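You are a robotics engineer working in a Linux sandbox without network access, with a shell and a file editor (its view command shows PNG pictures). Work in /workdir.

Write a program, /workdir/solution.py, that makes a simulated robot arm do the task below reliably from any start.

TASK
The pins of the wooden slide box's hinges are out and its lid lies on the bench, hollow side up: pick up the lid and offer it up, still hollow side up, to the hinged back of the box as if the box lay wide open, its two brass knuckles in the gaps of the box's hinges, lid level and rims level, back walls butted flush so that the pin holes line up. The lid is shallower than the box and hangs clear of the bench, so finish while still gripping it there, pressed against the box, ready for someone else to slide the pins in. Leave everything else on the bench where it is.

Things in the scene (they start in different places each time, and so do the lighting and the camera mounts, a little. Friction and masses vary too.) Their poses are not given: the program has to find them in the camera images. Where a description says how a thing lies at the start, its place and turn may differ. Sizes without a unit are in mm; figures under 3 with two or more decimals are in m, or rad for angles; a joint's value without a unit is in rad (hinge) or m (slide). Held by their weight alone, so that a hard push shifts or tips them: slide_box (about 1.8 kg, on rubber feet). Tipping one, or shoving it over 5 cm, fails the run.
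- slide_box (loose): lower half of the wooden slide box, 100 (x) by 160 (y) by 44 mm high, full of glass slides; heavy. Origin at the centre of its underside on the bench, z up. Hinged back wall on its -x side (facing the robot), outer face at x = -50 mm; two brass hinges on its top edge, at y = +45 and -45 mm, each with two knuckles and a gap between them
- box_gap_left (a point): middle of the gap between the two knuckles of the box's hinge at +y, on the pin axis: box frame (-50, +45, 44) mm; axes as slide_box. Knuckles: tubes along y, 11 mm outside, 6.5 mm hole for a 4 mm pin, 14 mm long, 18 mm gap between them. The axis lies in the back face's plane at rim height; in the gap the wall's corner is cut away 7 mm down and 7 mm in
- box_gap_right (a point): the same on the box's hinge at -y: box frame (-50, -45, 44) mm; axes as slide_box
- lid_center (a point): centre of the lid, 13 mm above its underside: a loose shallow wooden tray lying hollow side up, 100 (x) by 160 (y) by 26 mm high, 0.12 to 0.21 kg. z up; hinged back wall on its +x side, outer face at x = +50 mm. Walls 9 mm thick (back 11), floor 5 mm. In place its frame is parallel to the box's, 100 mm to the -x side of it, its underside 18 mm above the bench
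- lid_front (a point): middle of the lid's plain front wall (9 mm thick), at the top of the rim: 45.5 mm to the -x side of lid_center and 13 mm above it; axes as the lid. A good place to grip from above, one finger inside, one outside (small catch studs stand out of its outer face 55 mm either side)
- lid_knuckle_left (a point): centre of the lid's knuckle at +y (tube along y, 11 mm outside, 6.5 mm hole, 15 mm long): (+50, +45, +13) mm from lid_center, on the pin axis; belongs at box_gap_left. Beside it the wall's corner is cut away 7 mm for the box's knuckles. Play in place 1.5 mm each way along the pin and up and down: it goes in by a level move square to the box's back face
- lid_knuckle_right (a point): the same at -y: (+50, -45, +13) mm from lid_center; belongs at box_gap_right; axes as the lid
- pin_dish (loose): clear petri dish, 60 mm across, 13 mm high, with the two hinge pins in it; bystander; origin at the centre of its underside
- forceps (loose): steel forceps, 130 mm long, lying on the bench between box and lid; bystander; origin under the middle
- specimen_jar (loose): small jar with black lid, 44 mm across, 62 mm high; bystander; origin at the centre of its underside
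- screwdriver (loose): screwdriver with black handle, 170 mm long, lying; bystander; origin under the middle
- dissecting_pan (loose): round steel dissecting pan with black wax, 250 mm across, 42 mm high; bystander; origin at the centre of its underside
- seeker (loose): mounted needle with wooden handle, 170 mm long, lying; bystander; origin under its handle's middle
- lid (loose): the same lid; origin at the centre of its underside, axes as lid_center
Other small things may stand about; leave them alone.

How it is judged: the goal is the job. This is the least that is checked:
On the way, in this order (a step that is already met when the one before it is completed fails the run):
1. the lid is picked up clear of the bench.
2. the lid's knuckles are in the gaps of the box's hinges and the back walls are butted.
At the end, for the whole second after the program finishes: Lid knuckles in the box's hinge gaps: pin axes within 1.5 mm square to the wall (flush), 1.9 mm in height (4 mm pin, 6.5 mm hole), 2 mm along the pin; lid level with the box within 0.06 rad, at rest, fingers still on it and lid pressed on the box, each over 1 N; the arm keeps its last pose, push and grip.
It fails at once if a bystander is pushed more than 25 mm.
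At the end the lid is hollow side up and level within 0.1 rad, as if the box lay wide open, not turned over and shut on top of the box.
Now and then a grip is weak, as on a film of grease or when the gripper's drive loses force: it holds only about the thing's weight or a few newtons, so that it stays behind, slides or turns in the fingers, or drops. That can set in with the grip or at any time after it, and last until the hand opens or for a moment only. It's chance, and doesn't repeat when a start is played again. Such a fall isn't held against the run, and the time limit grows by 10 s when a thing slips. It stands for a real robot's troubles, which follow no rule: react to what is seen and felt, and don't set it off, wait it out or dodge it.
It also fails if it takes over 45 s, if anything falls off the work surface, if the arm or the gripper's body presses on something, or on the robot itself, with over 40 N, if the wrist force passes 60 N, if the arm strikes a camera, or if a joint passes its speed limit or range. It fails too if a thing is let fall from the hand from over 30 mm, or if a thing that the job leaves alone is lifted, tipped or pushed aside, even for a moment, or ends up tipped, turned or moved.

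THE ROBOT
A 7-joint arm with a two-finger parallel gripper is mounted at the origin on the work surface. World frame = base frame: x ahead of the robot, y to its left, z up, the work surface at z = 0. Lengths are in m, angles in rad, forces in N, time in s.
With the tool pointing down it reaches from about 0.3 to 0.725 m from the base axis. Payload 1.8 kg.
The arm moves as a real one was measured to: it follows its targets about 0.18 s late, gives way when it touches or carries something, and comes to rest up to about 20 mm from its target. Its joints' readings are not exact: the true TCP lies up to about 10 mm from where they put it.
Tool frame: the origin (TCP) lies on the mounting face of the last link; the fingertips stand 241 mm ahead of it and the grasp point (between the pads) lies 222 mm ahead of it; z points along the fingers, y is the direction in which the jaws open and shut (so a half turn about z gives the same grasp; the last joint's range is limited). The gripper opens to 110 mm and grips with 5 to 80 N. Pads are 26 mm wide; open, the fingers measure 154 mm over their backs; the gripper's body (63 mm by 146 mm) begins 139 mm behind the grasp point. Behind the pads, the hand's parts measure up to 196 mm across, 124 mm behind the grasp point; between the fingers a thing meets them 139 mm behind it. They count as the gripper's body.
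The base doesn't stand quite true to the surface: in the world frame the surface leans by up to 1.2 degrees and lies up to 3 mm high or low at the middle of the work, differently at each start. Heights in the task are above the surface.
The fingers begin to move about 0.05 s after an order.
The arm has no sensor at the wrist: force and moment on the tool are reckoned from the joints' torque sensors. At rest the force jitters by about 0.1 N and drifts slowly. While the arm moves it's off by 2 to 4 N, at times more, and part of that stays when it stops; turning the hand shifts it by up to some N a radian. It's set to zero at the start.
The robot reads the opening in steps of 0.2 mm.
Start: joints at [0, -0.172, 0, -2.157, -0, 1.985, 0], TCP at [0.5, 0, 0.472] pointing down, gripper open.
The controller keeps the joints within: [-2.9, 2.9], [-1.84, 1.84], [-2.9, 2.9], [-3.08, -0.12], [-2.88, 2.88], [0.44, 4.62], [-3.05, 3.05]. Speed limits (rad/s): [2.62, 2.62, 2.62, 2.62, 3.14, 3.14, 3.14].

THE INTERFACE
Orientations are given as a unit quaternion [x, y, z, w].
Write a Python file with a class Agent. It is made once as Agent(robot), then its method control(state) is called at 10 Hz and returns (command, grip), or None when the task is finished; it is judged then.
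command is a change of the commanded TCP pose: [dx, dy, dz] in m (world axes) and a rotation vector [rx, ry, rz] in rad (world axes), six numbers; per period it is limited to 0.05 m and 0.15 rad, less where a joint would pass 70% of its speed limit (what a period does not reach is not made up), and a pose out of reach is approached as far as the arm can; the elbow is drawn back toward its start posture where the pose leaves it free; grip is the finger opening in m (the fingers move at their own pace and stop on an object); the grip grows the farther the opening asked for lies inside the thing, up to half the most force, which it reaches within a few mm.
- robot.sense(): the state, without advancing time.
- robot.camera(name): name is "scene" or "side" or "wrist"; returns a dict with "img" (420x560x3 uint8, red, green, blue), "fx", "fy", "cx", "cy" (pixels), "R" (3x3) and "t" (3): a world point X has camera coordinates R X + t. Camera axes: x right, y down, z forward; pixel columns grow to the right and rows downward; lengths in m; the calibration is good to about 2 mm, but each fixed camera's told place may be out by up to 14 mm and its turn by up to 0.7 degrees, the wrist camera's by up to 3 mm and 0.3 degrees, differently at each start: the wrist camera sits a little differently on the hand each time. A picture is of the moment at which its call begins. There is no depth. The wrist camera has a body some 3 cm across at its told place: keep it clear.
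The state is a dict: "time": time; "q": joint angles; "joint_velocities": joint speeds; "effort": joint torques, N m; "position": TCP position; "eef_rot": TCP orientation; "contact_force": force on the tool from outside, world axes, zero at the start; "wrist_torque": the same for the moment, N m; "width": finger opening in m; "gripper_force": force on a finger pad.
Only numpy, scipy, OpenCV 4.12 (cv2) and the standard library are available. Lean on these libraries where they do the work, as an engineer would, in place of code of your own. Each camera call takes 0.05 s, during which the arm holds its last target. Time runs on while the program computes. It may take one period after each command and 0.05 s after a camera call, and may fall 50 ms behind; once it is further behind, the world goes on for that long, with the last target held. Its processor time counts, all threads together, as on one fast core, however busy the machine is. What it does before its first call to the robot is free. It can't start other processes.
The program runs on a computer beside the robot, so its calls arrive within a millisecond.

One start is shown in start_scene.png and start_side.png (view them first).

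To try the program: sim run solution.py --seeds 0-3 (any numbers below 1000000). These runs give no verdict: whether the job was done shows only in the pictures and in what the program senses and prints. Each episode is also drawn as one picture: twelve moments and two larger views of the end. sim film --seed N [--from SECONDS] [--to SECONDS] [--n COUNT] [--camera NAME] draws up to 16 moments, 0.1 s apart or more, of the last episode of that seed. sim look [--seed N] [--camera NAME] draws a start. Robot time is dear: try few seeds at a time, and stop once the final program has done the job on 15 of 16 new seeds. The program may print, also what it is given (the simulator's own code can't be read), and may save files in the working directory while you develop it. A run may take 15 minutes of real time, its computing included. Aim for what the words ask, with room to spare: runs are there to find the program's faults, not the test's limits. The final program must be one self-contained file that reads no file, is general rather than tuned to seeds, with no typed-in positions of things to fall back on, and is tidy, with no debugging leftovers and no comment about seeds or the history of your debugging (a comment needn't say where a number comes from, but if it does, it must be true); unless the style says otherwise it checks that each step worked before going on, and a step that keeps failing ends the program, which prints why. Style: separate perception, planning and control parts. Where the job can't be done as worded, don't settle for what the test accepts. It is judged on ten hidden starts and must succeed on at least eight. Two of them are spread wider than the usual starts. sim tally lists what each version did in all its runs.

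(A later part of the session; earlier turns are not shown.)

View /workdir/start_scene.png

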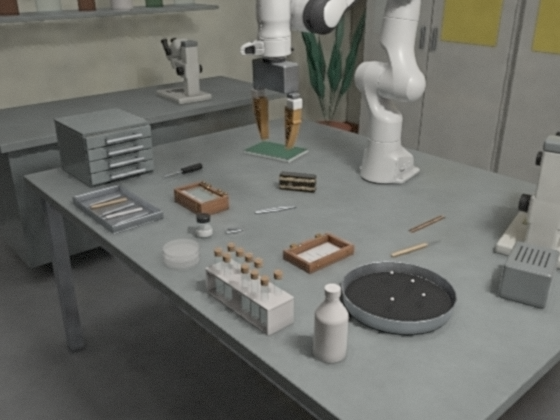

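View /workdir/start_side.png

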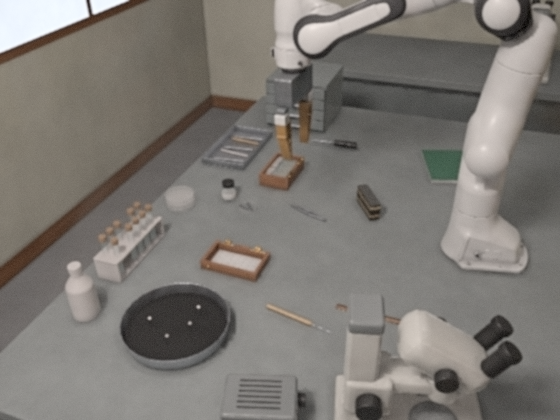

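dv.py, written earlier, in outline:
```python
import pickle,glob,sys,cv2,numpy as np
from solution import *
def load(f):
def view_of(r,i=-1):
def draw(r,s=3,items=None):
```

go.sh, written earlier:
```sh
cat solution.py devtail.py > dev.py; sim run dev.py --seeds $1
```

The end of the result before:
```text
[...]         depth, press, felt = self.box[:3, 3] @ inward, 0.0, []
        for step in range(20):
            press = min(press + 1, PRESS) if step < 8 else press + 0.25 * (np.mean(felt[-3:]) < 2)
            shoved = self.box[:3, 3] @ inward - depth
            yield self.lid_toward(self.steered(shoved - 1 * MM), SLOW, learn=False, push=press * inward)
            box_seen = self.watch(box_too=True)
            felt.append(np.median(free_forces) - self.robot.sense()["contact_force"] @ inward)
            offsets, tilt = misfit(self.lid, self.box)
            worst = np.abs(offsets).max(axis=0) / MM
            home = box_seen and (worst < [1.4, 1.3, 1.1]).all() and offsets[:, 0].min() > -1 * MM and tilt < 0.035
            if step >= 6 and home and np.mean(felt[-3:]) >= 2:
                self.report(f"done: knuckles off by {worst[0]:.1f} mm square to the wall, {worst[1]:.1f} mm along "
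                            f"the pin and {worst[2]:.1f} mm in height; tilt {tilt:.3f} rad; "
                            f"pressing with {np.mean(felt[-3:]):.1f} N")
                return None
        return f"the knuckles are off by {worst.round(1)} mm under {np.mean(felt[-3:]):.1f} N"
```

```bash
cd /workdir && sim run solution.py --seeds 100-103; sim tally | tail -1
```

```text
seed 100: ran (25.2 s, 0.2 s of it while the program computed)
  peaks (forces smoothed over 0.04 s; joint_speed as a share of its limit): {'wrist_N': 4.85, 'joint_speed': 0.54}
  printed:
      9.0 s: the lid is up
     15.7 s: something stands in the lid's way 23 mm above its place; backing off
     23.9 s: done: knuckles off by 0.3 mm square to the wall, 0.2 mm along the pin and 0.8 mm in height; tilt 0.006 rad; pressing with 2.9 N
seed 101: ran (25.05 s, 0.25 s of it while the program computed)
  peaks (forces smoothed over 0.04 s; joint_speed as a share of its limit): {'wrist_N': 4.04, 'joint_speed': 0.42}
  printed:
     10.3 s: the lid is up
     23.8 s: done: knuckles off by 0.1 mm square to the wall, 0.1 mm along the pin and 0.1 mm in height; tilt 0.002 rad; pressing with 4.3 N
seed 102: ran (20.02 s, 0.22 s of it while the program computed)
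  peaks (forces smoothed over 0.04 s; joint_speed as a share of its limit): {'wrist_N': 4.03, 'joint_speed': 0.42}
  printed:
      8.6 s: the lid is up
     18.7 s: done: knuckles off by 0.3 mm square to the wall, 0.1 mm along the pin and 0.1 mm in height; tilt 0.005 rad; pressing with 4.0 N
seed 103: ran (28.42 s, 0.47 s of it while the program computed)
  peaks (forces smoothed over 0.04 s; joint_speed as a share of its limit): {'wrist_N': 4.16, 'joint_speed': 0.42}
  printed:
     14.3 s: the lid is up
     27.1 s: done: knuckles off by 0.2 mm square to the wall, 0.3 mm along the pin and 0.1 mm in height; tilt 0.001 rad; pressing with 3.8 N
seed 100 drawn, picture: /workdir/pics/film_38_100.png
seed 101 drawn, picture: /workdir/pics/film_38_101.png
seed 102 drawn, picture: /workdir/pics/film_38_102.png
seed 103 drawn, picture: /workdir/pics/film_38_103.png
4 run
version 20, solution.py as it stands: 4 runs, on seeds 100-103; peak wrist force 5 N, highest fall 0 mm, largest shift of a thing to be left alone 0 mm
```

```bash
cd /workdir && sh go.sh 100,101 | grep -v file; cat > mt.py <<'E'
from dv import *
f=sorted(glob.glob('d/r_*'))[int(sys.argv[1])]; L=load(f); print(f,L[-1]['st']['time'])
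for r in L:
    st=r['st']
    if r['held'] is not None and abs((inv(r['box'])@r['lid'])[1,3])<.05: print('%5.2f %-13s'%(st['time'],r['ph'][-13:]),' '.join('%s%d/%.2f'%(n[0],x[2],x[3]) for n,x in r['fits'][:2]),to_six(inv(r['box'])@r['lid'])*1e3,to_six(inv(r['sv'])@r['box'])[:3]*1e3,st['contact_force']@r['box'][:3,:3],r['load'])
E
python3 mt.py -1; python3 mt.py -2
```

```text
seed 100: ran (26.13 s, 0.23 s of it while the program computed)
  peaks (forces smoothed over 0.04 s; joint_speed as a share of its limit): {'wrist_N': 4.4, 'joint_speed': 0.54}
  printed:
      9.0 s: the lid is up
     15.9 s: something stands in the lid's way 24 mm above its place; backing off
     24.8 s: done: knuckles off by 0.4 mm square to the wall, 0.5 mm along the pin and 0.3 mm in height; tilt 0.003 rad; pressing with 4.0 N
seed 101: ran (24.84 s, 0.19 s of it while the program computed)
  peaks (forces smoothed over 0.04 s; joint_speed as a share of its limit): {'wrist_N': 4.25, 'joint_speed': 0.42}
  printed:
     10.3 s: the lid is up
     23.5 s: done: knuckles off by 0.3 mm square to the wall, 0.2 mm along the pin and 0.3 mm in height; tilt 0.002 rad; pressing with 2.1 N
seed 100 drawn, picture: /workdir/pics/film_40_100.png
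seed 101 drawn, picture: /workdir/pics/film_40_101.png
2 run
d/r_1799222119944419408.pk 23.4917
14.39 arry/move_lid l66/0.94 [-27.3  49.3  53.6   3.   12.2 324.1] [0. 0. 0.] [ 4.5 -0.4 -0.8] [ 0.  -1.7  0.4  1.  -0.3  0.  -0. ]
14.54 arry/move_lid l67/0.97 [-29.7  31.1  54.2   0.9   9.7 200.4] [0. 0. 0.] [ 4.1  0.6 -1.5] [ 0.  -1.7  0.4  1.  -0.3  0.  -0. ]
14.69 arry/move_lid l69/0.97 [-31.4  16.7  54.8   0.7   8.6 105.5] [0. 0. 0.] [ 4.1 -1.3 -2.5] [ 0.  -1.7  0.4  1.  -0.3  0.  -0. ]
14.84 arry/move_lid l69/0.96 l70/0.97 [-31.5   3.9  55.3  -1.5   6.4  18. ] [-0.5 -0.5 -0.2] [ 2.2 -0.4 -1.2] [ 0.  -1.7  0.4  1.  -0.3  0.  -0. ]
15.09 arry/move_lid l70/0.97 b39/0.89 [-31.5   2.   55.1  -1.7   5.2   4.1] [-0.5 -0.6 -0.3] [ 4.6 -1.6 -0.3] [ 0.  -1.7  0.4  1.  -0.3  0.  -0. ]
15.24 arry/move_lid l68/0.94 b39/0.87 [-27.4   1.4  55.4  -4.    3.9   3.1] [-0.6 -0.5 -0.1] [ 2.7  0.5 -2.2] [ 0.  -1.7  0.4  1.  -0.3  0.  -0. ]
15.39 arry/move_lid l70/0.97 b33/0.87 [-18.2   1.1  55.4  -9.1   4.2   7.5] [-0.7 -0.4  0.1] [ 1.5 -2.  -2.3] [ 0.  -1.7  0.4  1.  -0.3  0.  -0. ]
15.54 arry/move_lid l74/0.99 b25/0.74 [-11.6   1.4  53.9  -9.3   5.   12.5] [-0.3 -0.3  0.1] [ 4.   0.2 -3.2] [-0.1 -1.6  0.1  0.9 -0.1  0.  -0. ]
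15.69 mate/line_up  l73/0.97 b26/0.79 [-10.4   1.   52.   -7.1   4.2   9.9] [ 0.2 -0.4  0.2] [ 3.4 -0.4 -1.9] [-0.  -1.5 -0.   0.9  0.1  0.1 -0. ]
15.89 mate/line_up  l72/0.96 b26/0.79 [-10.7   0.4  51.9  -5.9   4.    8.7] [ 0.2 -0.4  0.2] [ 2.6 -0.4 -0.3] [-0.  -1.5 -0.   0.9  0.1  0.1 -0. ]
16.04 mate/line_up  l72/0.96 b29/0.83 [-10.2   0.3  51.1  -5.9   3.5   5.7] [ 0.2 -0.5  0.2] [ 3.4 -0.4 -0.6] [ 0.  -1.3 -0.1  0.9  0.2  0.1 -0. ]
16.19 mate/line_up  l73/0.97 b28/0.80 [-9.7  0.2 48.8 -6.5  4.7  4.5] [ 0.1 -0.5  0.1] [ 4.1 -1.3 -0.9] [-0.  -1.2 -0.2  0.9  0.2  0.2 -0. ]
16.34 mate/line_up  l74/0.99 b30/0.91 [-9.3  0.2 46.7 -4.8  5.2  3.7] [-0.  -0.4  0.1] [ 5.1 -0.6 -1.6] [-0.  -1.  -0.2  0.8  0.3  0.2 -0. ]
16.49 mate/line_up  l75/1.00 b29/0.88 [-8.8 -0.2 45.  -2.8  2.3  1.3] [-0.  -0.5  0. ] [ 4.3 -1.7 -2.1] [-0.  -0.9 -0.2  0.7  0.3  0.2 -0.1]
16.64 mate/line_up  l72/0.96 b27/0.87 [-8.7 -0.3 42.4 -3.4  1.8 -2.7] [-0.1 -0.5  0.1] [ 5.4 -0.7 -1.3] [-0.  -0.9 -0.2  0.7  0.4  0.2 -0.1]
16.79 mate/line_up  l71/0.99 b27/0.87 [-8.7 -0.1 39.8 -2.7  3.4 -4.8] [-0.1 -0.6  0. ] [ 8.1 -0.9 -0.4] [-0.  -0.8 -0.3  0.7  0.4  0.2 -0.1]
16.94 mate/line_up  l70/0.97 b30/0.83 [-8.3 -0.1 37.3 -2.   1.5 -5.6] [-0.3 -0.6  0. ] [ 3.3 -2.  -1.3] [-0.  -0.8 -0.3  0.6  0.4  0.3 -0.1]
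17.09 mate/line_up  l71/0.99 b28/0.78 [-8.  -0.4 34.7 -3.1  0.6 -1.8] [-0.5 -0.5 -0.1] [ 3.7 -0.3  0.1] [-0.  -0.8 -0.3  0.6  0.4  0.3 -0.1]
17.24 mate/line_up  l71/0.99 b28/0.82 [-8.1 -0.4 31.7 -3.5  0.2 -3.2] [-0.7 -0.6 -0.1] [ 3.2 -0.8 -1.5] [-0.  -0.7 -0.2  0.6  0.5  0.3 -0.2]
17.39 mate/line_up  l71/0.99 b29/0.88 [-8.2 -0.3 29.  -2.4 -0.7 -3.9] [-0.7 -0.6 -0.1] [ 4.8 -0.9 -0.2] [-0.1 -0.7 -0.2  0.6  0.5  0.3 -0.2]
17.54 mate/line_up  l72/1.00 b30/0.91 [-8.2  0.  26.2 -2.1  0.6 -4.8] [-0.8 -0.7 -0.2] [ 4.6  0.3 -0.8] [-0.1 -0.7 -0.2  0.6  0.5  0.3 -0.2]
17.69 mate/line_up  l70/0.97 b31/0.79 [-8.4 -0.2 23.2 -1.2  0.6 -1.9] [-0.7 -0.5 -0.1] [ 4.4 -0.4 -0. ] [-0.1 -0.7 -0.2  0.6  0.5  0.3 -0.2]
17.84 mate/line_up  l71/0.99 b37/0.90 [-8.2 -0.3 20.2 -0.   0.7  2.3] [-0.8 -0.5 -0.1] [ 5.  -0.8 -0.9] [-0.1 -0.7 -0.2  0.6  0.5  0.3 -0.2]
17.99 mate/line_up  l71/0.99 b34/0.83 [-8.2 -0.5 17.1  0.8  0.9  2.4] [-0.8 -0.5 -0.1] [ 4.2 -1.5  0.5] [-0.1 -0.7 -0.2  0.6  0.5  0.3 -0.2]
18.14 mate/line_up  l71/0.99 b31/0.82 [-8.1 -0.5 14.   2.7 -0.9  2.9] [-0.9 -0.5 -0. ] [ 4.7 -2.3 -0.7] [-0.1 -0.7 -0.1  0.6  0.5  0.3 -0.2]
18.29 mate/line_up  l72/1.00 b36/0.88 [-8.2 -0.1 11.4  0.6 -0.6  2.1] [-0.9 -0.5 -0.1] [ 3.6  0.5 -0.5] [-0.  -0.8 -0.1  0.7  0.5  0.3 -0.1]
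18.44 mate/line_up  l71/0.99 b34/0.83 [-8.3  0.3 10.  -0.4 -0.   0.4] [-0.9 -0.5 -0.1] [ 2.9 -0.4 -1.3] [-0.1 -0.8 -0.2  0.7  0.5  0.3 -0.1]
18.59 mate/line_up  l71/0.99 b36/0.86 [-8.1  0.7 10.1 -0.6 -0.   0.5] [-0.8 -0.6 -0.2] [ 2.8 -1.2 -1.7] [-0.1 -0.8 -0.2  0.7  0.5  0.3 -0.1]
18.74 mate/line_up  l70/0.97 b32/0.78 [-7.9  0.4 10.5 -0.6 -0.4  0.6] [-0.8 -0.5 -0.3] [ 2.5 -1.6 -0.5] [-0.1 -0.8 -0.2  0.7  0.5  0.2 -0.1]
18.89 mate/line_up  l70/0.97 b36/0.88 [-7.8 -0.3 10.7 -0.3 -1.  -0.3] [-0.8 -0.5 -0.2] [ 3.3 -1.  -1.4] [-0.1 -0.8 -0.2  0.7  0.5  0.2 -0.1]
19.04 mate/line_up  l71/0.99 b35/0.85 [-7.7 -0.6 10.5 -1.  -2.8 -1.3] [-1.  -0.5  0.1] [ 3.7 -1.3 -1.6] [-0.1 -0.9 -0.2  0.7  0.5  0.2 -0.1]
19.24 mate/line_up  l70/0.97 b37/0.90 [-7.6 -0.2 10.5 -1.  -2.6  1.7] [-0.9 -0.5  0.1] [ 3.2 -1.5 -2.1] [-0.1 -0.9 -0.2  0.7  0.5  0.2 -0.1]
19.39 mate/line_up  l70/0.97 b37/0.90 [-7.7  0.   9.9 -0.2 -1.8  1.5] [-0.9 -0.5 -0.1] [ 4.1 -1.3 -1.6] [-0.1 -0.7 -0.2  0.6  0.5  0.2 -0.1]
19.54 mate/line_up  l71/0.99 b33/0.80 [-8.1  0.1  6.5  0.7  0.1 -0. ] [-0.9 -0.5 -0.1] [ 4.2 -1.1 -1.5] [-0.1 -0.8 -0.1  0.6  0.5  0.2 -0.1]
19.69 mate/line_up  l71/0.99 b36/0.90 [-8.4  0.1  3.5  1.6  1.8  0.1] [-0.9 -0.5 -0.2] [ 5.   1.1 -2.9] [-0.1 -0.7 -0.1  0.6  0.5  0.2 -0.1]
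19.84 mate/line_up  l71/0.99 b33/0.82 [-8.1 -0.1  1.3  0.4  1.1  0.9] [-0.9 -0.5 -0.1] [ 4.9 -0.3 -2. ] [-0.1 -0.8 -0.1  0.7  0.5  0.3 -0.1]
19.99 mate/line_up  l70/0.97 b34/0.83 [-8.3 -0.  -0.5  0.3  0.9  1. ] [-0.9 -0.5 -0.1] [ 4.7 -1.  -1.5] [-0.1 -0.8 -0.1  0.7  0.5  0.3 -0.1]
20.14 mate/line_up  l71/0.99 b36/0.88 [-8.3  0.1 -0.7 -1.4  1.2  1.7] [-0.8 -0.5 -0.1] [ 4.3 -0.5 -1.3] [-0.1 -0.8 -0.1  0.7  0.5  0.3 -0.1]
20.29 mate/line_up  l70/0.97 b35/0.85 [-8.2  0.2 -0.7 -0.1  0.   0.6] [-0.9 -0.5 -0.1] [ 3.5 -0.9 -1. ] [-0.1 -0.9 -0.1  0.7  0.5  0.3 -0.1]
20.44 mate/line_up  l71/0.99 b37/0.90 [-8.1  0.2 -0.7 -1.2  1.   0.2] [-0.9 -0.5 -0.1] [ 3.4 -0.5 -1.1] [-0.1 -0.9 -0.1  0.7  0.5  0.2 -0.1]
20.59 mate/line_up  l72/1.00 b37/0.88 [-8.1 -0.1 -0.4 -2.   1.2  0.7] [-0.8 -0.5 -0.2] [ 3.3  0.8 -1.2] [-0.2 -0.9 -0.1  0.7  0.5  0.2 -0.1]
20.74 mate/line_up  l72/1.00 b38/0.90 [-8.1 -0.2 -0.3 -2.2  0.6  1.1] [-0.8 -0.5 -0.2] [ 3.5  0.4 -0.4] [-0.2 -0.9 -0.1  0.7  0.5  0.2 -0.1]
20.89 mate/insert   l71/0.99 b36/0.86 [-8.1 -0.5 -0.3  1.   0.4 -0.2] [-0.9 -0.5 -0.3] [ 3.5 -0.4 -0.5] [-0.2 -0.9 -0.1  0.7  0.5  0.2 -0.1]
21.09 mate/insert   l71/0.99 b31/0.76 [-8.1 -0.3 -0.3  0.9 -0.4 -0.2] [-0.9 -0.5 -0.2] [ 3.3 -0.7 -1.1] [-0.2 -0.9 -0.1  0.7  0.5  0.2 -0.1]
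21.24 mate/insert   l71/0.99 b36/0.84 [-7.5 -0.  -0.1 -0.3 -1.2 -0.2] [-0.9 -0.5 -0.2] [ 5.  -0.4 -1.5] [-0.1 -0.9 -0.1  0.7  0.5  0.2 -0.1]
21.39 mate/insert   l71/0.99 b40/0.93 [-6.   0.1  0.7 -1.6 -2.3  0. ] [-0.9 -0.5 -0.1] [ 3.2 -1.2 -1.4] [-0.1 -0.9 -0.1  0.8  0.5  0.2 -0.1]
21.54 mate/insert   l71/0.99 b35/0.85 [-4.4  0.1  1.5 -1.8 -3.2  0.8] [-1.  -0.5 -0.1] [ 2.2 -1.9 -1.4] [-0.1 -0.8 -0.1  0.8  0.5  0.1 -0.1]
21.69 mate/insert   l70/0.97 b30/0.79 [-3.   0.1  1.4 -1.1 -4.   1.5] [-1.  -0.5  0. ] [ 2.7 -0.5 -1.6] [-0.1 -0.7 -0.1  0.8  0.5  0.1 -0.1]
21.84 mate/insert   l72/1.00 b35/0.85 [-1.9  0.1  0.9 -2.2 -4.4  0.3] [-1.  -0.5 -0.1] [ 2.5 -0.9 -2.2] [-0.1 -0.7 -0.1  0.8  0.5  0.1 -0.1]
21.99 mate/insert   l71/0.99 b35/0.85 [-0.7  0.1  0.  -1.  -3.5  0.2] [-1.  -0.5  0.1] [ 1.8 -1.3 -0.8] [-0.1 -0.7 -0.1  0.8  0.5  0.1 -0.1]
22.14 mate/insert   l71/0.99 b32/0.78 [ 0.3  0.2 -0.2 -2.4 -3.3 -0. ] [-0.9 -0.5  0. ] [ 3.5 -1.7 -1.5] [-0.1 -0.7 -0.1  0.8  0.5  0.1 -0.1]
22.29 mate/insert   l70/0.97 b37/0.90 [ 0.2  0.2 -0.2 -1.6 -2.3 -1.1] [-0.8 -0.5  0. ] [ 2.7 -0.9 -1.4] [-0.1 -0.7 -0.1  0.8  0.5  0.1 -0.1]
22.44 mate/insert   l70/0.97 b35/0.85 [ 0.2  0.1 -0.1 -1.1 -0.6  0.4] [-0.7 -0.5  0. ] [ 2.3 -1.  -2.1] [-0.1 -0.7 -0.1  0.8  0.5  0.1 -0.1]
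22.59 mate/insert   l71/0.99 b35/0.85 [ 0.3  0.2 -0.1 -0.8 -0.1 -0.1] [-0.7 -0.5  0. ] [ 1.4 -0.8 -1.4] [-0.1 -0.7 -0.1  0.8  0.5  0.1 -0.1]
22.74 mate/insert   l70/0.97 b35/0.85 [ 0.3  0.2 -0.2 -0.4  0.5 -1.2] [-0.7 -0.5  0.1] [ 1.3 -0.8 -1.3] [-0.1 -0.7 -0.1  0.8  0.5  0.1 -0.1]
22.89 mate/insert   l71/0.99 b34/0.83 [ 0.4  0.2 -0.3 -1.2  0.8 -1.8] [-0.8 -0.5  0.2] [ 1.4 -0.8 -1.4] [-0.1 -0.7 -0.1  0.8  0.5  0.1 -0.1]
23.04 mate/insert   l70/0.97 b33/0.80 [ 0.3  0.2 -0.2 -1.9  0.4 -1.1] [-0.7 -0.5  0.2] [ 1.5 -0.6 -1.3] [-0.1 -0.7 -0.1  0.8  0.5  0.1 -0.1]
23.19 mate/insert   l71/0.99 b35/0.85 [ 0.2  0.2 -0.1 -1.5 -0.2 -0.9] [-0.7 -0.5  0.1] [ 1.2 -0.5 -1.6] [-0.1 -0.7 -0.1  0.8  0.5  0.1 -0.1]
23.34 mate/insert   l71/0.99 b32/0.78 [ 0.3  0.2 -0.2 -1.7  1.4 -1.5] [-0.7 -0.5  0.1] [ 1.1 -0.6 -2. ] [-0.1 -0.7 -0.1  0.8  0.5  0.1 -0.1]
23.49               l70/0.97 b33/0.80 [ 0.3  0.2 -0.2 -1.7  1.7 -0.7] [-0.7 -0.5  0.2] [ 0.8 -0.9 -1.9] [-0.1 -0.7 -0.1  0.8  0.5  0.1 -0.1]
d/r_1799222119941486798.pk 24.7833
11.33 arry/move_lid l63/0.84 [-15.2 -44.   55.   -2.8   3.4  -5.2] [0. 0. 0.] [-5.   5.6 -1.6] [-0.1 -1.5  0.1  0.8  0.2  0.1 -0.1]
11.48 arry/move_lid l63/0.86 [-24.7 -22.8  54.4  -1.6   2.   -0.4] [0. 0. 0.] [-6.   3.   1.3] [-0.1 -1.5  0.1  0.8  0.2  0.1 -0.1]
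11.63 arry/move_lid l63/0.86 [-30.2  -9.   53.7   0.2   2.    2.1] [0. 0. 0.] [-6.5  3.3 -1. ] [-0.1 -1.5  0.1  0.8  0.2  0.1 -0.1]
11.78 arry/move_lid l63/0.86 l63/0.86 [-31.6  -1.   53.    0.1   4.4   0.8] [-0.4 -0.3 -0.2] [-5.3  3.6 -1.5] [-0.1 -1.5  0.1  0.8  0.2  0.1 -0.1]
12.03 arry/move_lid l62/0.85 b37/0.82 [-30.6  -1.5  53.5  -1.3   4.   -1.6] [-0.3 -0.3 -0.5] [-6.1  1.3 -1.5] [-0.1 -1.5  0.1  0.8  0.2  0.1 -0.1]
12.18 arry/move_lid l63/0.86 b41/0.89 [-26.9  -2.2  54.   -2.7   2.2  -4.7] [ 0.1 -0.4 -0.6] [-5.7  0.5 -0. ] [-0.1 -1.5  0.1  0.8  0.2  0.1 -0.1]
12.33 arry/move_lid l64/0.88 b29/0.74 [-17.9  -3.2  53.8  -1.7   0.   -1.1] [ 0.2 -0.3 -0.5] [-5.8  0.6  0.6] [-0.1 -1.5  0.1  0.8  0.2  0.1 -0.1]
12.48 arry/move_lid l66/0.87 b21/0.55 [-8.8 -4.3 52.5 -0.2 -2.9  1.8] [-0.4 -0.2 -0.3] [-5.5  1.9 -0.8] [ 0.2 -1.5  0.4  0.8  0.2  0.2 -0.1]
12.63 arry/move_lid l66/0.87 b25/0.64 [-5.6 -4.6 51.2  0.1 -4.8  0.2] [-0.7 -0.2 -0.2] [-5.6  3.7 -0.7] [ 0.3 -1.4  0.6  0.8  0.2  0.2 -0.1]
12.78 arry/move_lid l66/0.87 b21/0.54 [-6.  -4.1 51.1 -1.3 -3.7  0.9] [-0.9 -0.  -0.2] [-5.8  2.6 -1.6] [ 0.3 -1.3  0.6  0.9  0.1  0.2 -0.1]
12.93 mate/line_up  l66/0.87 b23/0.64 [-8.8 -2.5 51.4  0.8  1.6  2.5] [-1.2  0.2 -0.3] [-6.7  3.  -0.3] [ 0.2 -1.2  0.6  0.9  0.   0.2 -0.1]
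13.13 mate/line_up  l66/0.87 b26/0.72 [-9.1 -1.7 51.8  0.5  1.2  4.5] [-1.2  0.3 -0.4] [-6.2  2.   1. ] [ 0.2 -1.2  0.6  0.9  0.   0.2 -0.1]
13.28 mate/line_up  l66/0.87 b22/0.63 [-8.6 -2.3 50.5 -3.5 -1.   4.8] [-1.2  0.2 -0.5] [-7.3  3.  -0.2] [ 0.2 -1.   0.6  0.9  0.   0.3 -0.1]
13.43 mate/line_up  l65/0.86 b19/0.61 [-8.3 -2.5 47.6 -6.3 -1.7  4.1] [-1.   0.2 -0.7] [-6.   0.7  0.9] [ 0.2 -1.1  0.6  0.9  0.1  0.3 -0.1]
13.58 mate/line_up  l63/0.83 b25/0.76 [-9.3 -1.7 44.7 -5.1  1.1 -0.1] [-0.9  0.1 -0.6] [-6.4  3.4 -1.5] [ 0.2 -0.9  0.6  0.9  0.   0.3 -0.1]
13.73 mate/line_up  l62/0.82 b26/0.76 [-9.6 -0.6 42.2 -3.1  3.3 -5.1] [-0.6 -0.2 -0.5] [-5.1  3.8  0.3] [ 0.2 -0.9  0.6  0.8  0.   0.4 -0.1]
13.88 mate/line_up  l63/0.86 b24/0.80 [-8.4 -0.6 39.5 -3.8  1.  -3.3] [-0.6 -0.2 -0.3] [-3.2  3.   0.1] [ 0.2 -0.9  0.6  0.8  0.   0.4 -0.1]
14.03 mate/line_up  l62/0.85 b25/0.83 [-7.5 -0.5 36.9 -3.7 -0.6 -1.6] [-0.5 -0.1 -0.6] [-5.8  2.9 -0.5] [ 0.2 -0.9  0.6  0.7  0.   0.4 -0.1]
14.18 mate/line_up  l63/0.86 b30/0.81 [-7.5 -0.3 34.1 -3.7 -2.6 -1.8] [-0.5 -0.3 -0.5] [-5.6  2.3  0.9] [ 0.2 -0.8  0.7  0.7  0.   0.4 -0.1]
14.33 mate/line_up  l63/0.86 b26/0.81 [-7.4 -0.2 31.  -2.3 -2.4 -2.3] [-0.6 -0.3 -0.3] [-6.5  0.9 -0. ] [ 0.1 -0.8  0.7  0.7 -0.   0.4 -0.1]
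14.48 mate/line_up  l63/0.86 b27/0.82 [-8.3  0.1 27.7  0.5  0.3 -2.4] [-0.6 -0.3 -0.2] [-5.1  1.8  0.4] [ 0.1 -0.8  0.8  0.6 -0.   0.4 -0.1]
14.63 mate/line_up  l63/0.86 b29/0.88 [-7.9 -0.1 24.8  1.6 -0.1 -1.6] [-0.7 -0.4 -0. ] [-6.3  1.2  2.6] [ 0.1 -0.5  0.8  0.5 -0.   0.4 -0.1]
14.78 mate/line_up  l65/0.89 b27/0.84 [-6.7 -0.4 24.9  2.9 -4.9 -1.9] [-0.6 -0.4 -0. ] [-7.2  1.8  2.6] [ 0.1 -0.5  0.8  0.5 -0.   0.4 -0.1]
14.93 mate/line_up  l64/0.88 b27/0.82 [-6.5 -0.6 24.5 10.9 -8.7 -1.2] [-0.6 -0.4 -0.2] [-8.   0.6  2.8] [ 0.1 -0.5  0.8  0.5 -0.   0.4 -0.1]
15.08 mate/line_up  l62/0.85 b29/0.88 [-6.7 -1.  23.9 18.4 -8.6 -1.6] [-0.5 -0.4 -0.2] [-7.7  1.3  2.7] [ 0.3  0.   0.8  0.3 -0.   0.3 -0.1]
15.23 mate/line_up  l65/0.89 b28/0.88 [-6.6 -0.9 23.8 20.3 -7.8 -3.6] [-0.5 -0.5 -0.2] [-6.8  0.6  2.1] [ 0.3  0.   0.8  0.3 -0.   0.3 -0.1]
15.38 mate/line_up  l65/0.89 b27/0.84 [-6.5 -0.7 24.  17.8 -9.1 -2.8] [-0.5 -0.5 -0.3] [-7.2  1.2  2.4] [ 0.3  0.   0.8  0.3 -0.   0.3 -0.1]
15.53 mate/line_up  l62/0.85 b25/0.81 [ -6.4  -0.7  23.6  18.  -11.2  -0.4] [-0.6 -0.5 -0.2] [-6.1  1.   5.2] [ 0.3  0.   0.8  0.3 -0.   0.3 -0.1]
15.68 mate/line_up  l61/0.84 b27/0.87 [-6.3 -0.6 23.6 18.9 -9.4  0.5] [-0.6 -0.5 -0.2] [-5.9  1.   5.9] [ 0.3  0.   0.8  0.3 -0.   0.3 -0.1]
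15.83 mate/move_lid l65/0.89 b27/0.87 [-6.1 -0.3 24.  14.  -3.7 -1.1] [-0.7 -0.5 -0.4] [-4.3  1.7  6.2] [ 0.3  0.   0.8  0.3 -0.   0.3 -0.1]
16.08 mate/move_lid l64/0.88 b27/0.87 [-6.  -0.1 24.2 10.5 -3.7  0.5] [-0.7 -0.5 -0.2] [-5.3  1.1  4.4] [ 0.3  0.   0.8  0.3 -0.   0.3 -0.1]
16.23 mate/move_lid l64/0.88 b26/0.84 [-6.  -0.2 24.7  6.8 -4.5  2.9] [-0.7 -0.4 -0. ] [-4.3  2.3  1.9] [ 0.3  0.   0.8  0.3 -0.   0.3 -0.1]
16.38 mate/move_lid l64/0.88 b29/0.88 [-6.3  0.1 25.1 -1.7  0.5  3.1] [-0.7 -0.4 -0. ] [-4.8  3.8  0.7] [ 0.3 -0.3  0.8  0.5 -0.   0.3 -0.1]
16.53 mate/move_lid l64/0.88 b30/0.91 [-7.4  0.4 25.9 -8.8  2.6  4.1] [-0.7 -0.3  0.2] [-3.3  3.1  0.9] [ 0.3 -0.7  0.7  0.5 -0.   0.3 -0.1]
16.68 mate/move_lid l63/0.86 b28/0.85 [-7.8  1.5 27.6 -5.8  3.2  2.2] [-0.7 -0.3  0.2] [-3.5  4.4 -1.5] [ 0.2 -0.9  0.7  0.5 -0.1  0.3 -0.1]
16.83 mate/move_lid l64/0.88 b28/0.80 [-7.6  2.5 30.4 -1.8  2.2  0.2] [-0.6 -0.3  0. ] [-5.2  4.3  0.1] [ 0.2 -1.   0.6  0.5 -0.1  0.3 -0.1]
16.98 mate/move_lid l63/0.86 b29/0.85 [-7.3  2.6 32.3 -0.7  0.4 -1.2] [-0.7 -0.4  0.1] [-4.8  3.7  0.2] [ 0.2 -1.1  0.6  0.5 -0.1  0.3 -0.1]
17.13 mate/line_up  l64/0.88 b30/0.86 [-7.3  1.1 33.6 -1.7  0.4 -1.8] [-0.6 -0.4 -0.2] [-5.   2.9 -0.8] [ 0.1 -1.2  0.6  0.5 -0.1  0.3 -0.1]
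17.33 mate/line_up  l64/0.88 b28/0.82 [-7.5  0.3 33.7 -2.   0.3 -1.3] [-0.7 -0.5 -0.1] [-4.6  4.4 -0.6] [ 0.1 -1.2  0.6  0.5 -0.1  0.3 -0.1]
17.48 mate/line_up  l63/0.86 b28/0.82 [-7.8 -0.4 32.5 -1.4  0.3 -0.8] [-0.7 -0.4 -0.1] [-4.5  3.1 -0.2] [ 0.2 -1.   0.6  0.5 -0.1  0.3 -0.1]
17.63 mate/line_up  l65/0.89 b28/0.85 [-8.1 -1.5 30.  -2.4 -2.3  0.1] [-0.6 -0.4 -0.2] [-3.6  2.8 -0.8] [ 0.2 -1.   0.6  0.6 -0.1  0.4 -0.1]
17.78 mate/line_up  l65/0.89 b26/0.84 [-8.3 -2.2 27.1 -3.8 -1.7  0.1] [-0.6 -0.4 -0.1] [-5.2  2.1 -0.4] [ 0.1 -0.9  0.7  0.6 -0.   0.4 -0.1]
17.93 mate/line_up  l64/0.88 b29/0.85 [-8.7 -1.6 24.6 -1.8 -0.6 -0.7] [-0.7 -0.4 -0. ] [-4.9  3.   0.1] [ 0.1 -0.8  0.7  0.6 -0.1  0.4 -0.1]
18.08 mate/line_up  l64/0.88 b35/0.85 [-8.8 -1.1 21.9 -0.6  0.8 -1.4] [-0.6 -0.4 -0.1] [-6.6  2.8  0.6] [ 0.2 -0.8  0.7  0.6 -0.1  0.4 -0.1]
18.23 mate/line_up  l63/0.86 b36/0.86 [-8.3 -1.1 19.2 -1.2 -0.1 -2.4] [-0.5 -0.4 -0.2] [-4.8  3.5 -0.2] [ 0.2 -0.8  0.6  0.6 -0.1  0.4 -0.1]
18.38 mate/line_up  l63/0.86 b36/0.90 [-7.6 -1.  16.5 -2.8 -2.7 -2.4] [-0.5 -0.5 -0.2] [-6.3  2.   1.8] [ 0.2 -0.8  0.6  0.6 -0.1  0.4 -0.1]
18.53 mate/line_up  l64/0.88 b35/0.90 [-7.7 -0.9 13.4 -3.1 -1.7 -2.3] [-0.5 -0.5 -0.2] [-6.1  1.5 -0.2] [ 0.2 -0.9  0.7  0.6 -0.1  0.4 -0.1]
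18.68 mate/line_up  l64/0.88 b36/0.88 [-8.  -0.8 10.9 -3.  -1.  -2.5] [-0.5 -0.5 -0.2] [-6.9  2.4 -0.7] [ 0.2 -0.9  0.8  0.7 -0.1  0.5 -0.1]
18.83 mate/line_up  l65/0.89 b35/0.85 [-8.3 -0.9 10.2 -0.1 -1.2 -1.3] [-0.5 -0.5 -0.1] [-6.3  2.8  0. ] [ 0.1 -0.9  0.8  0.7 -0.1  0.5 -0.1]
18.98 mate/line_up  l64/0.88 b36/0.88 [-8.4 -0.8 10.3  0.1 -1.7 -1.2] [-0.4 -0.5 -0.1] [-6.1  2.3 -0.5] [ 0.2 -0.9  0.9  0.8 -0.1  0.5 -0.1]
19.13 mate/line_up  l64/0.88 b36/0.88 [-8.4 -0.8 10.3 -0.1 -2.1 -1.3] [-0.4 -0.5 -0.1] [-6.1  2.4 -0.3] [ 0.2 -0.9  0.9  0.9 -0.1  0.4 -0.1]
19.28 mate/line_up  l63/0.86 b34/0.83 [-8.3 -0.8 10.3  0.2 -2.2 -0.6] [-0.4 -0.5 -0.1] [-5.4  2.4 -1.1] [ 0.2 -0.9  0.9  1.  -0.1  0.4 -0.1]
19.43 mate/line_up  l64/0.88 b35/0.85 [-8.4 -0.8 10.3  0.4 -1.8 -1.1] [-0.4 -0.5 -0.1] [-5.7  3.2 -1.4] [ 0.2 -1.   0.9  1.1 -0.1  0.4 -0.1]
19.58 mate/line_up  l64/0.88 b34/0.83 [-8.2 -0.8 10.4 -0.2 -1.5 -1. ] [-0.4 -0.5 -0.1] [-5.5  2.3  0.2] [ 0.2 -1.   1.   1.1 -0.1  0.4 -0.1]
19.73 mate/line_up  l64/0.88 b34/0.83 [-7.8 -0.8 10.6 -0.2 -1.5  0.6] [-0.5 -0.5 -0.1] [-5.8  3.4  0.5] [ 0.2 -1.   1.   1.2 -0.1  0.4 -0.1]
19.88 mate/line_up  l63/0.86 b34/0.83 [-7.6 -0.7 10.8 -1.  -1.1  0.5] [-0.4 -0.5 -0.1] [-5.   2.8  0.2] [ 0.3 -1.   1.   1.2 -0.1  0.4 -0.1]
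20.03 mate/line_up  l64/0.88 b33/0.80 [-7.6 -0.8 10.7 -3.1  0.2 -1.7] [-0.5 -0.5 -0. ] [-5.4  2.3  0.3] [ 0.3 -1.   1.   1.2 -0.1  0.4 -0.1]
20.18 mate/line_up  l62/0.85 b36/0.88 [-7.6 -0.8 10.7 -1.9 -1.2 -0.8] [-0.5 -0.5 -0. ] [-6.2  2.4  0.3] [ 0.4 -1.   1.1  1.2 -0.1  0.4 -0.1]
20.33 mate/line_up  l65/0.89 b36/0.88 [-7.6 -0.7 10.8 -1.3 -1.4 -0. ] [-0.5 -0.5 -0.1] [-6.3  2.5 -0.4] [ 0.4 -1.   1.1  1.2 -0.1  0.4 -0.1]
20.48 mate/line_up  l64/0.88 b34/0.83 [-7.6 -0.7 10.8 -0.7 -0.6  0.1] [-0.5 -0.5 -0.1] [-6.4  2.9 -0.2] [ 0.4 -1.   1.2  1.3 -0.1  0.4 -0.1]
20.63 mate/line_up  l64/0.88 b36/0.88 [-7.6 -0.8 10.7 -1.4  0.4 -0.8] [-0.5 -0.5 -0. ] [-7.3  2.8  0.4] [ 0.5 -1.   1.2  1.3 -0.1  0.4 -0.1]
20.78 mate/line_up  l63/0.86 b34/0.83 [-7.5 -0.7 10.8 -3.9 -0.6 -0.9] [-0.5 -0.4 -0. ] [-6.2  2.3 -0.1] [ 0.5 -1.   1.1  1.3 -0.1  0.4 -0.1]
20.93 mate/line_up  l64/0.88 b35/0.92 [-7.5 -0.6 11.  -3.6 -1.  -0.1] [-0.5 -0.4 -0.1] [-5.9  2.  -0.4] [ 0.5 -1.   1.2  1.3 -0.1  0.5 -0.1]
21.08 mate/line_up  l63/0.86 b35/0.85 [-7.6 -0.6 11.  -3.  -0.6 -0.5] [-0.4 -0.5 -0.1] [-5.7  1.9 -0.5] [ 0.5 -1.1  1.3  1.3 -0.1  0.5 -0.1]
21.23 mate/line_up  l66/0.90 b33/0.80 [-7.7 -0.6 11.1 -2.3 -0.7 -1. ] [-0.5 -0.4 -0.2] [-5.4  1.8 -0.9] [ 0.5 -1.1  1.3  1.3 -0.1  0.5 -0.1]
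21.43 mate/line_up  l65/0.89 b33/0.80 [-7.7 -0.6 11.  -2.2 -0.6 -1.1] [-0.5 -0.5 -0.1] [-5.6  2.  -1. ] [ 0.5 -1.1  1.3  1.3 -0.1  0.5 -0.1]
21.58 mate/line_up  l62/0.85 b35/0.85 [-7.6 -0.6 10.  -2.7  0.6 -0.7] [-0.6 -0.5 -0. ] [-6.3  3.3 -1.3] [ 0.5 -0.9  1.3  1.2 -0.1  0.6 -0.1]
21.73 mate/line_up  l62/0.85 b35/0.85 [-7.8 -0.6  7.  -3.5  1.1 -0.6] [-0.5 -0.5 -0.2] [-4.6  2.1  0.5] [ 0.6 -1.   1.2  1.2 -0.1  0.6 -0.1]
21.88 mate/line_up  l63/0.86 b34/0.85 [-7.5 -0.5  3.9 -4.9 -0.4 -0.1] [-0.5 -0.5 -0.1] [-4.7  2.4  0.1] [ 0.6 -0.9  1.2  1.1 -0.1  0.6 -0.1]
22.03 mate/line_up  l65/0.89 b30/0.77 [-7.5 -0.3  1.6 -4.  -0.8  0.2] [-0.5 -0.5 -0.2] [-3.6  2.7 -0.4] [ 0.5 -1.   1.2  1.1 -0.1  0.7 -0.1]
22.18 mate/line_up  l63/0.86 b34/0.83 [-7.8 -0.4 -0.2 -2.9 -1.8  0.3] [-0.4 -0.5 -0. ] [-5.6  1.6 -0.8] [ 0.5 -1.   1.3  1.1 -0.1  0.7 -0.1]
22.33 mate/line_up  l63/0.86 b34/0.83 [-7.9 -0.3 -0.3 -2.4 -2.2  0.4] [-0.4 -0.6 -0. ] [-5.5  1.5 -0.7] [ 0.5 -1.1  1.3  1.1 -0.1  0.7 -0.1]
22.48 mate/insert   l64/0.88 b35/0.85 [-8.1 -0.2 -0.4 -1.5 -1.3 -0.4] [-0.4 -0.6 -0. ] [-5.   1.2 -1. ] [ 0.5 -1.1  1.3  1.1 -0.1  0.7 -0.1]
22.68 mate/insert   l65/0.89 b34/0.83 [-8.3 -0.1 -0.4 -1.2 -0.9 -0.8] [-0.4 -0.6 -0.1] [-4.6  0.8 -0.2] [ 0.5 -1.1  1.3  1.1 -0.1  0.7 -0.1]
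22.83 mate/insert   l64/0.88 b36/0.88 [-8.1  0.1 -0.4 -0.3 -0.6 -0.1] [-0.4 -0.6  0. ] [-4.1  1.   0.3] [ 0.5 -1.1  1.3  1.1 -0.1  0.7 -0.1]
22.98 mate/insert   l63/0.86 b36/0.88 [-7.5  0.5 -0.  -0.   1.2  0.1] [-0.4 -0.6  0.1] [-4.6  2.1  1.5] [ 0.3 -1.1  1.2  1.2 -0.1  0.6 -0.1]
23.13 mate/insert   l62/0.85 b35/0.85 [-6.1  0.7  0.5  0.5  1.4  0.7] [-0.3 -0.6  0.1] [-6.5  1.8  1.2] [ 0.2 -1.1  1.   1.2 -0.1  0.6 -0.1]
23.28 mate/insert   l64/0.88 b35/0.83 [-4.5  0.7  0.8  0.3 -0.8  2.3] [-0.4 -0.6  0.1] [-5.9  3.5  0.9] [ 0.2 -1.   0.9  1.2 -0.1  0.6 -0.1]
23.43 mate/insert   l62/0.85 b35/0.90 [-2.8  0.7  1.  -1.  -2.6  2. ] [-0.3 -0.6  0.1] [-7.2  2.6 -0.5] [ 0.2 -1.   0.9  1.2 -0.1  0.6 -0.1]
23.58 mate/insert   l64/0.88 b36/0.90 [-1.5  0.8  0.8 -0.4 -2.7  2.1] [-0.4 -0.6  0.1] [-6.   2.3  0.1] [ 0.2 -1.   0.9  1.2 -0.1  0.6 -0.1]
23.73 mate/insert   l63/0.86 b36/0.90 [-0.6  0.7  0.3 -0.1 -0.9  1.6] [-0.4 -0.5  0. ] [-6.   0.8 -0.3] [ 0.2 -1.   0.9  1.2 -0.1  0.6 -0.1]
23.88 mate/insert   l66/0.90 b35/0.88 [-0.5  0.6  0.1  2.3 -1.9  0.7] [-0.4 -0.5  0. ] [-6.1  1.6 -0.8] [ 0.2 -1.   0.9  1.2 -0.1  0.6 -0.1]
24.03 mate/insert   l64/0.88 b34/0.85 [-0.4  0.5  0.2  3.7 -2.7  0.9] [-0.4 -0.5  0. ] [-6.9  1.5 -1.2] [ 0.2 -1.   0.9  1.2 -0.1  0.6 -0.1]
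24.18 mate/insert   l64/0.88 b37/0.93 [-0.4  0.5  0.2  4.4 -3.   1. ] [-0.3 -0.5  0.1] [-8.5  1.4 -1.1] [ 0.2 -1.   0.9  1.2 -0.1  0.6 -0.1]
24.33 mate/insert   l61/0.84 b35/0.88 [-0.4  0.5  0.1  3.5 -1.4  1.1] [-0.2 -0.5  0.1] [-10.2   0.8  -1.6] [ 0.2 -1.   0.9  1.2 -0.1  0.6 -0.1]
24.48 mate/insert   l64/0.88 b35/0.88 [-0.3  0.5  0.1  2.7 -0.8  1. ] [-0.2 -0.5  0.1] [-9.6  0.3 -2. ] [ 0.2 -1.   0.9  1.2 -0.1  0.6 -0.1]
24.63 mate/insert   l66/0.90 b35/0.88 [-0.3  0.5  0.1  2.9 -0.8  1. ] [-0.2 -0.5  0.2] [-9.7  0.5 -2. ] [ 0.2 -1.   0.9  1.2 -0.1  0.6 -0.1]
24.78               l64/0.88 b37/0.93 [-0.3  0.5  0.1  2.8 -0.4  0.7] [-0.2 -0.5  0.1] [-9.5  0.5 -2. ] [ 0.2 -1.   0.9  1.2 -0.1  0.6 -0.1]
```

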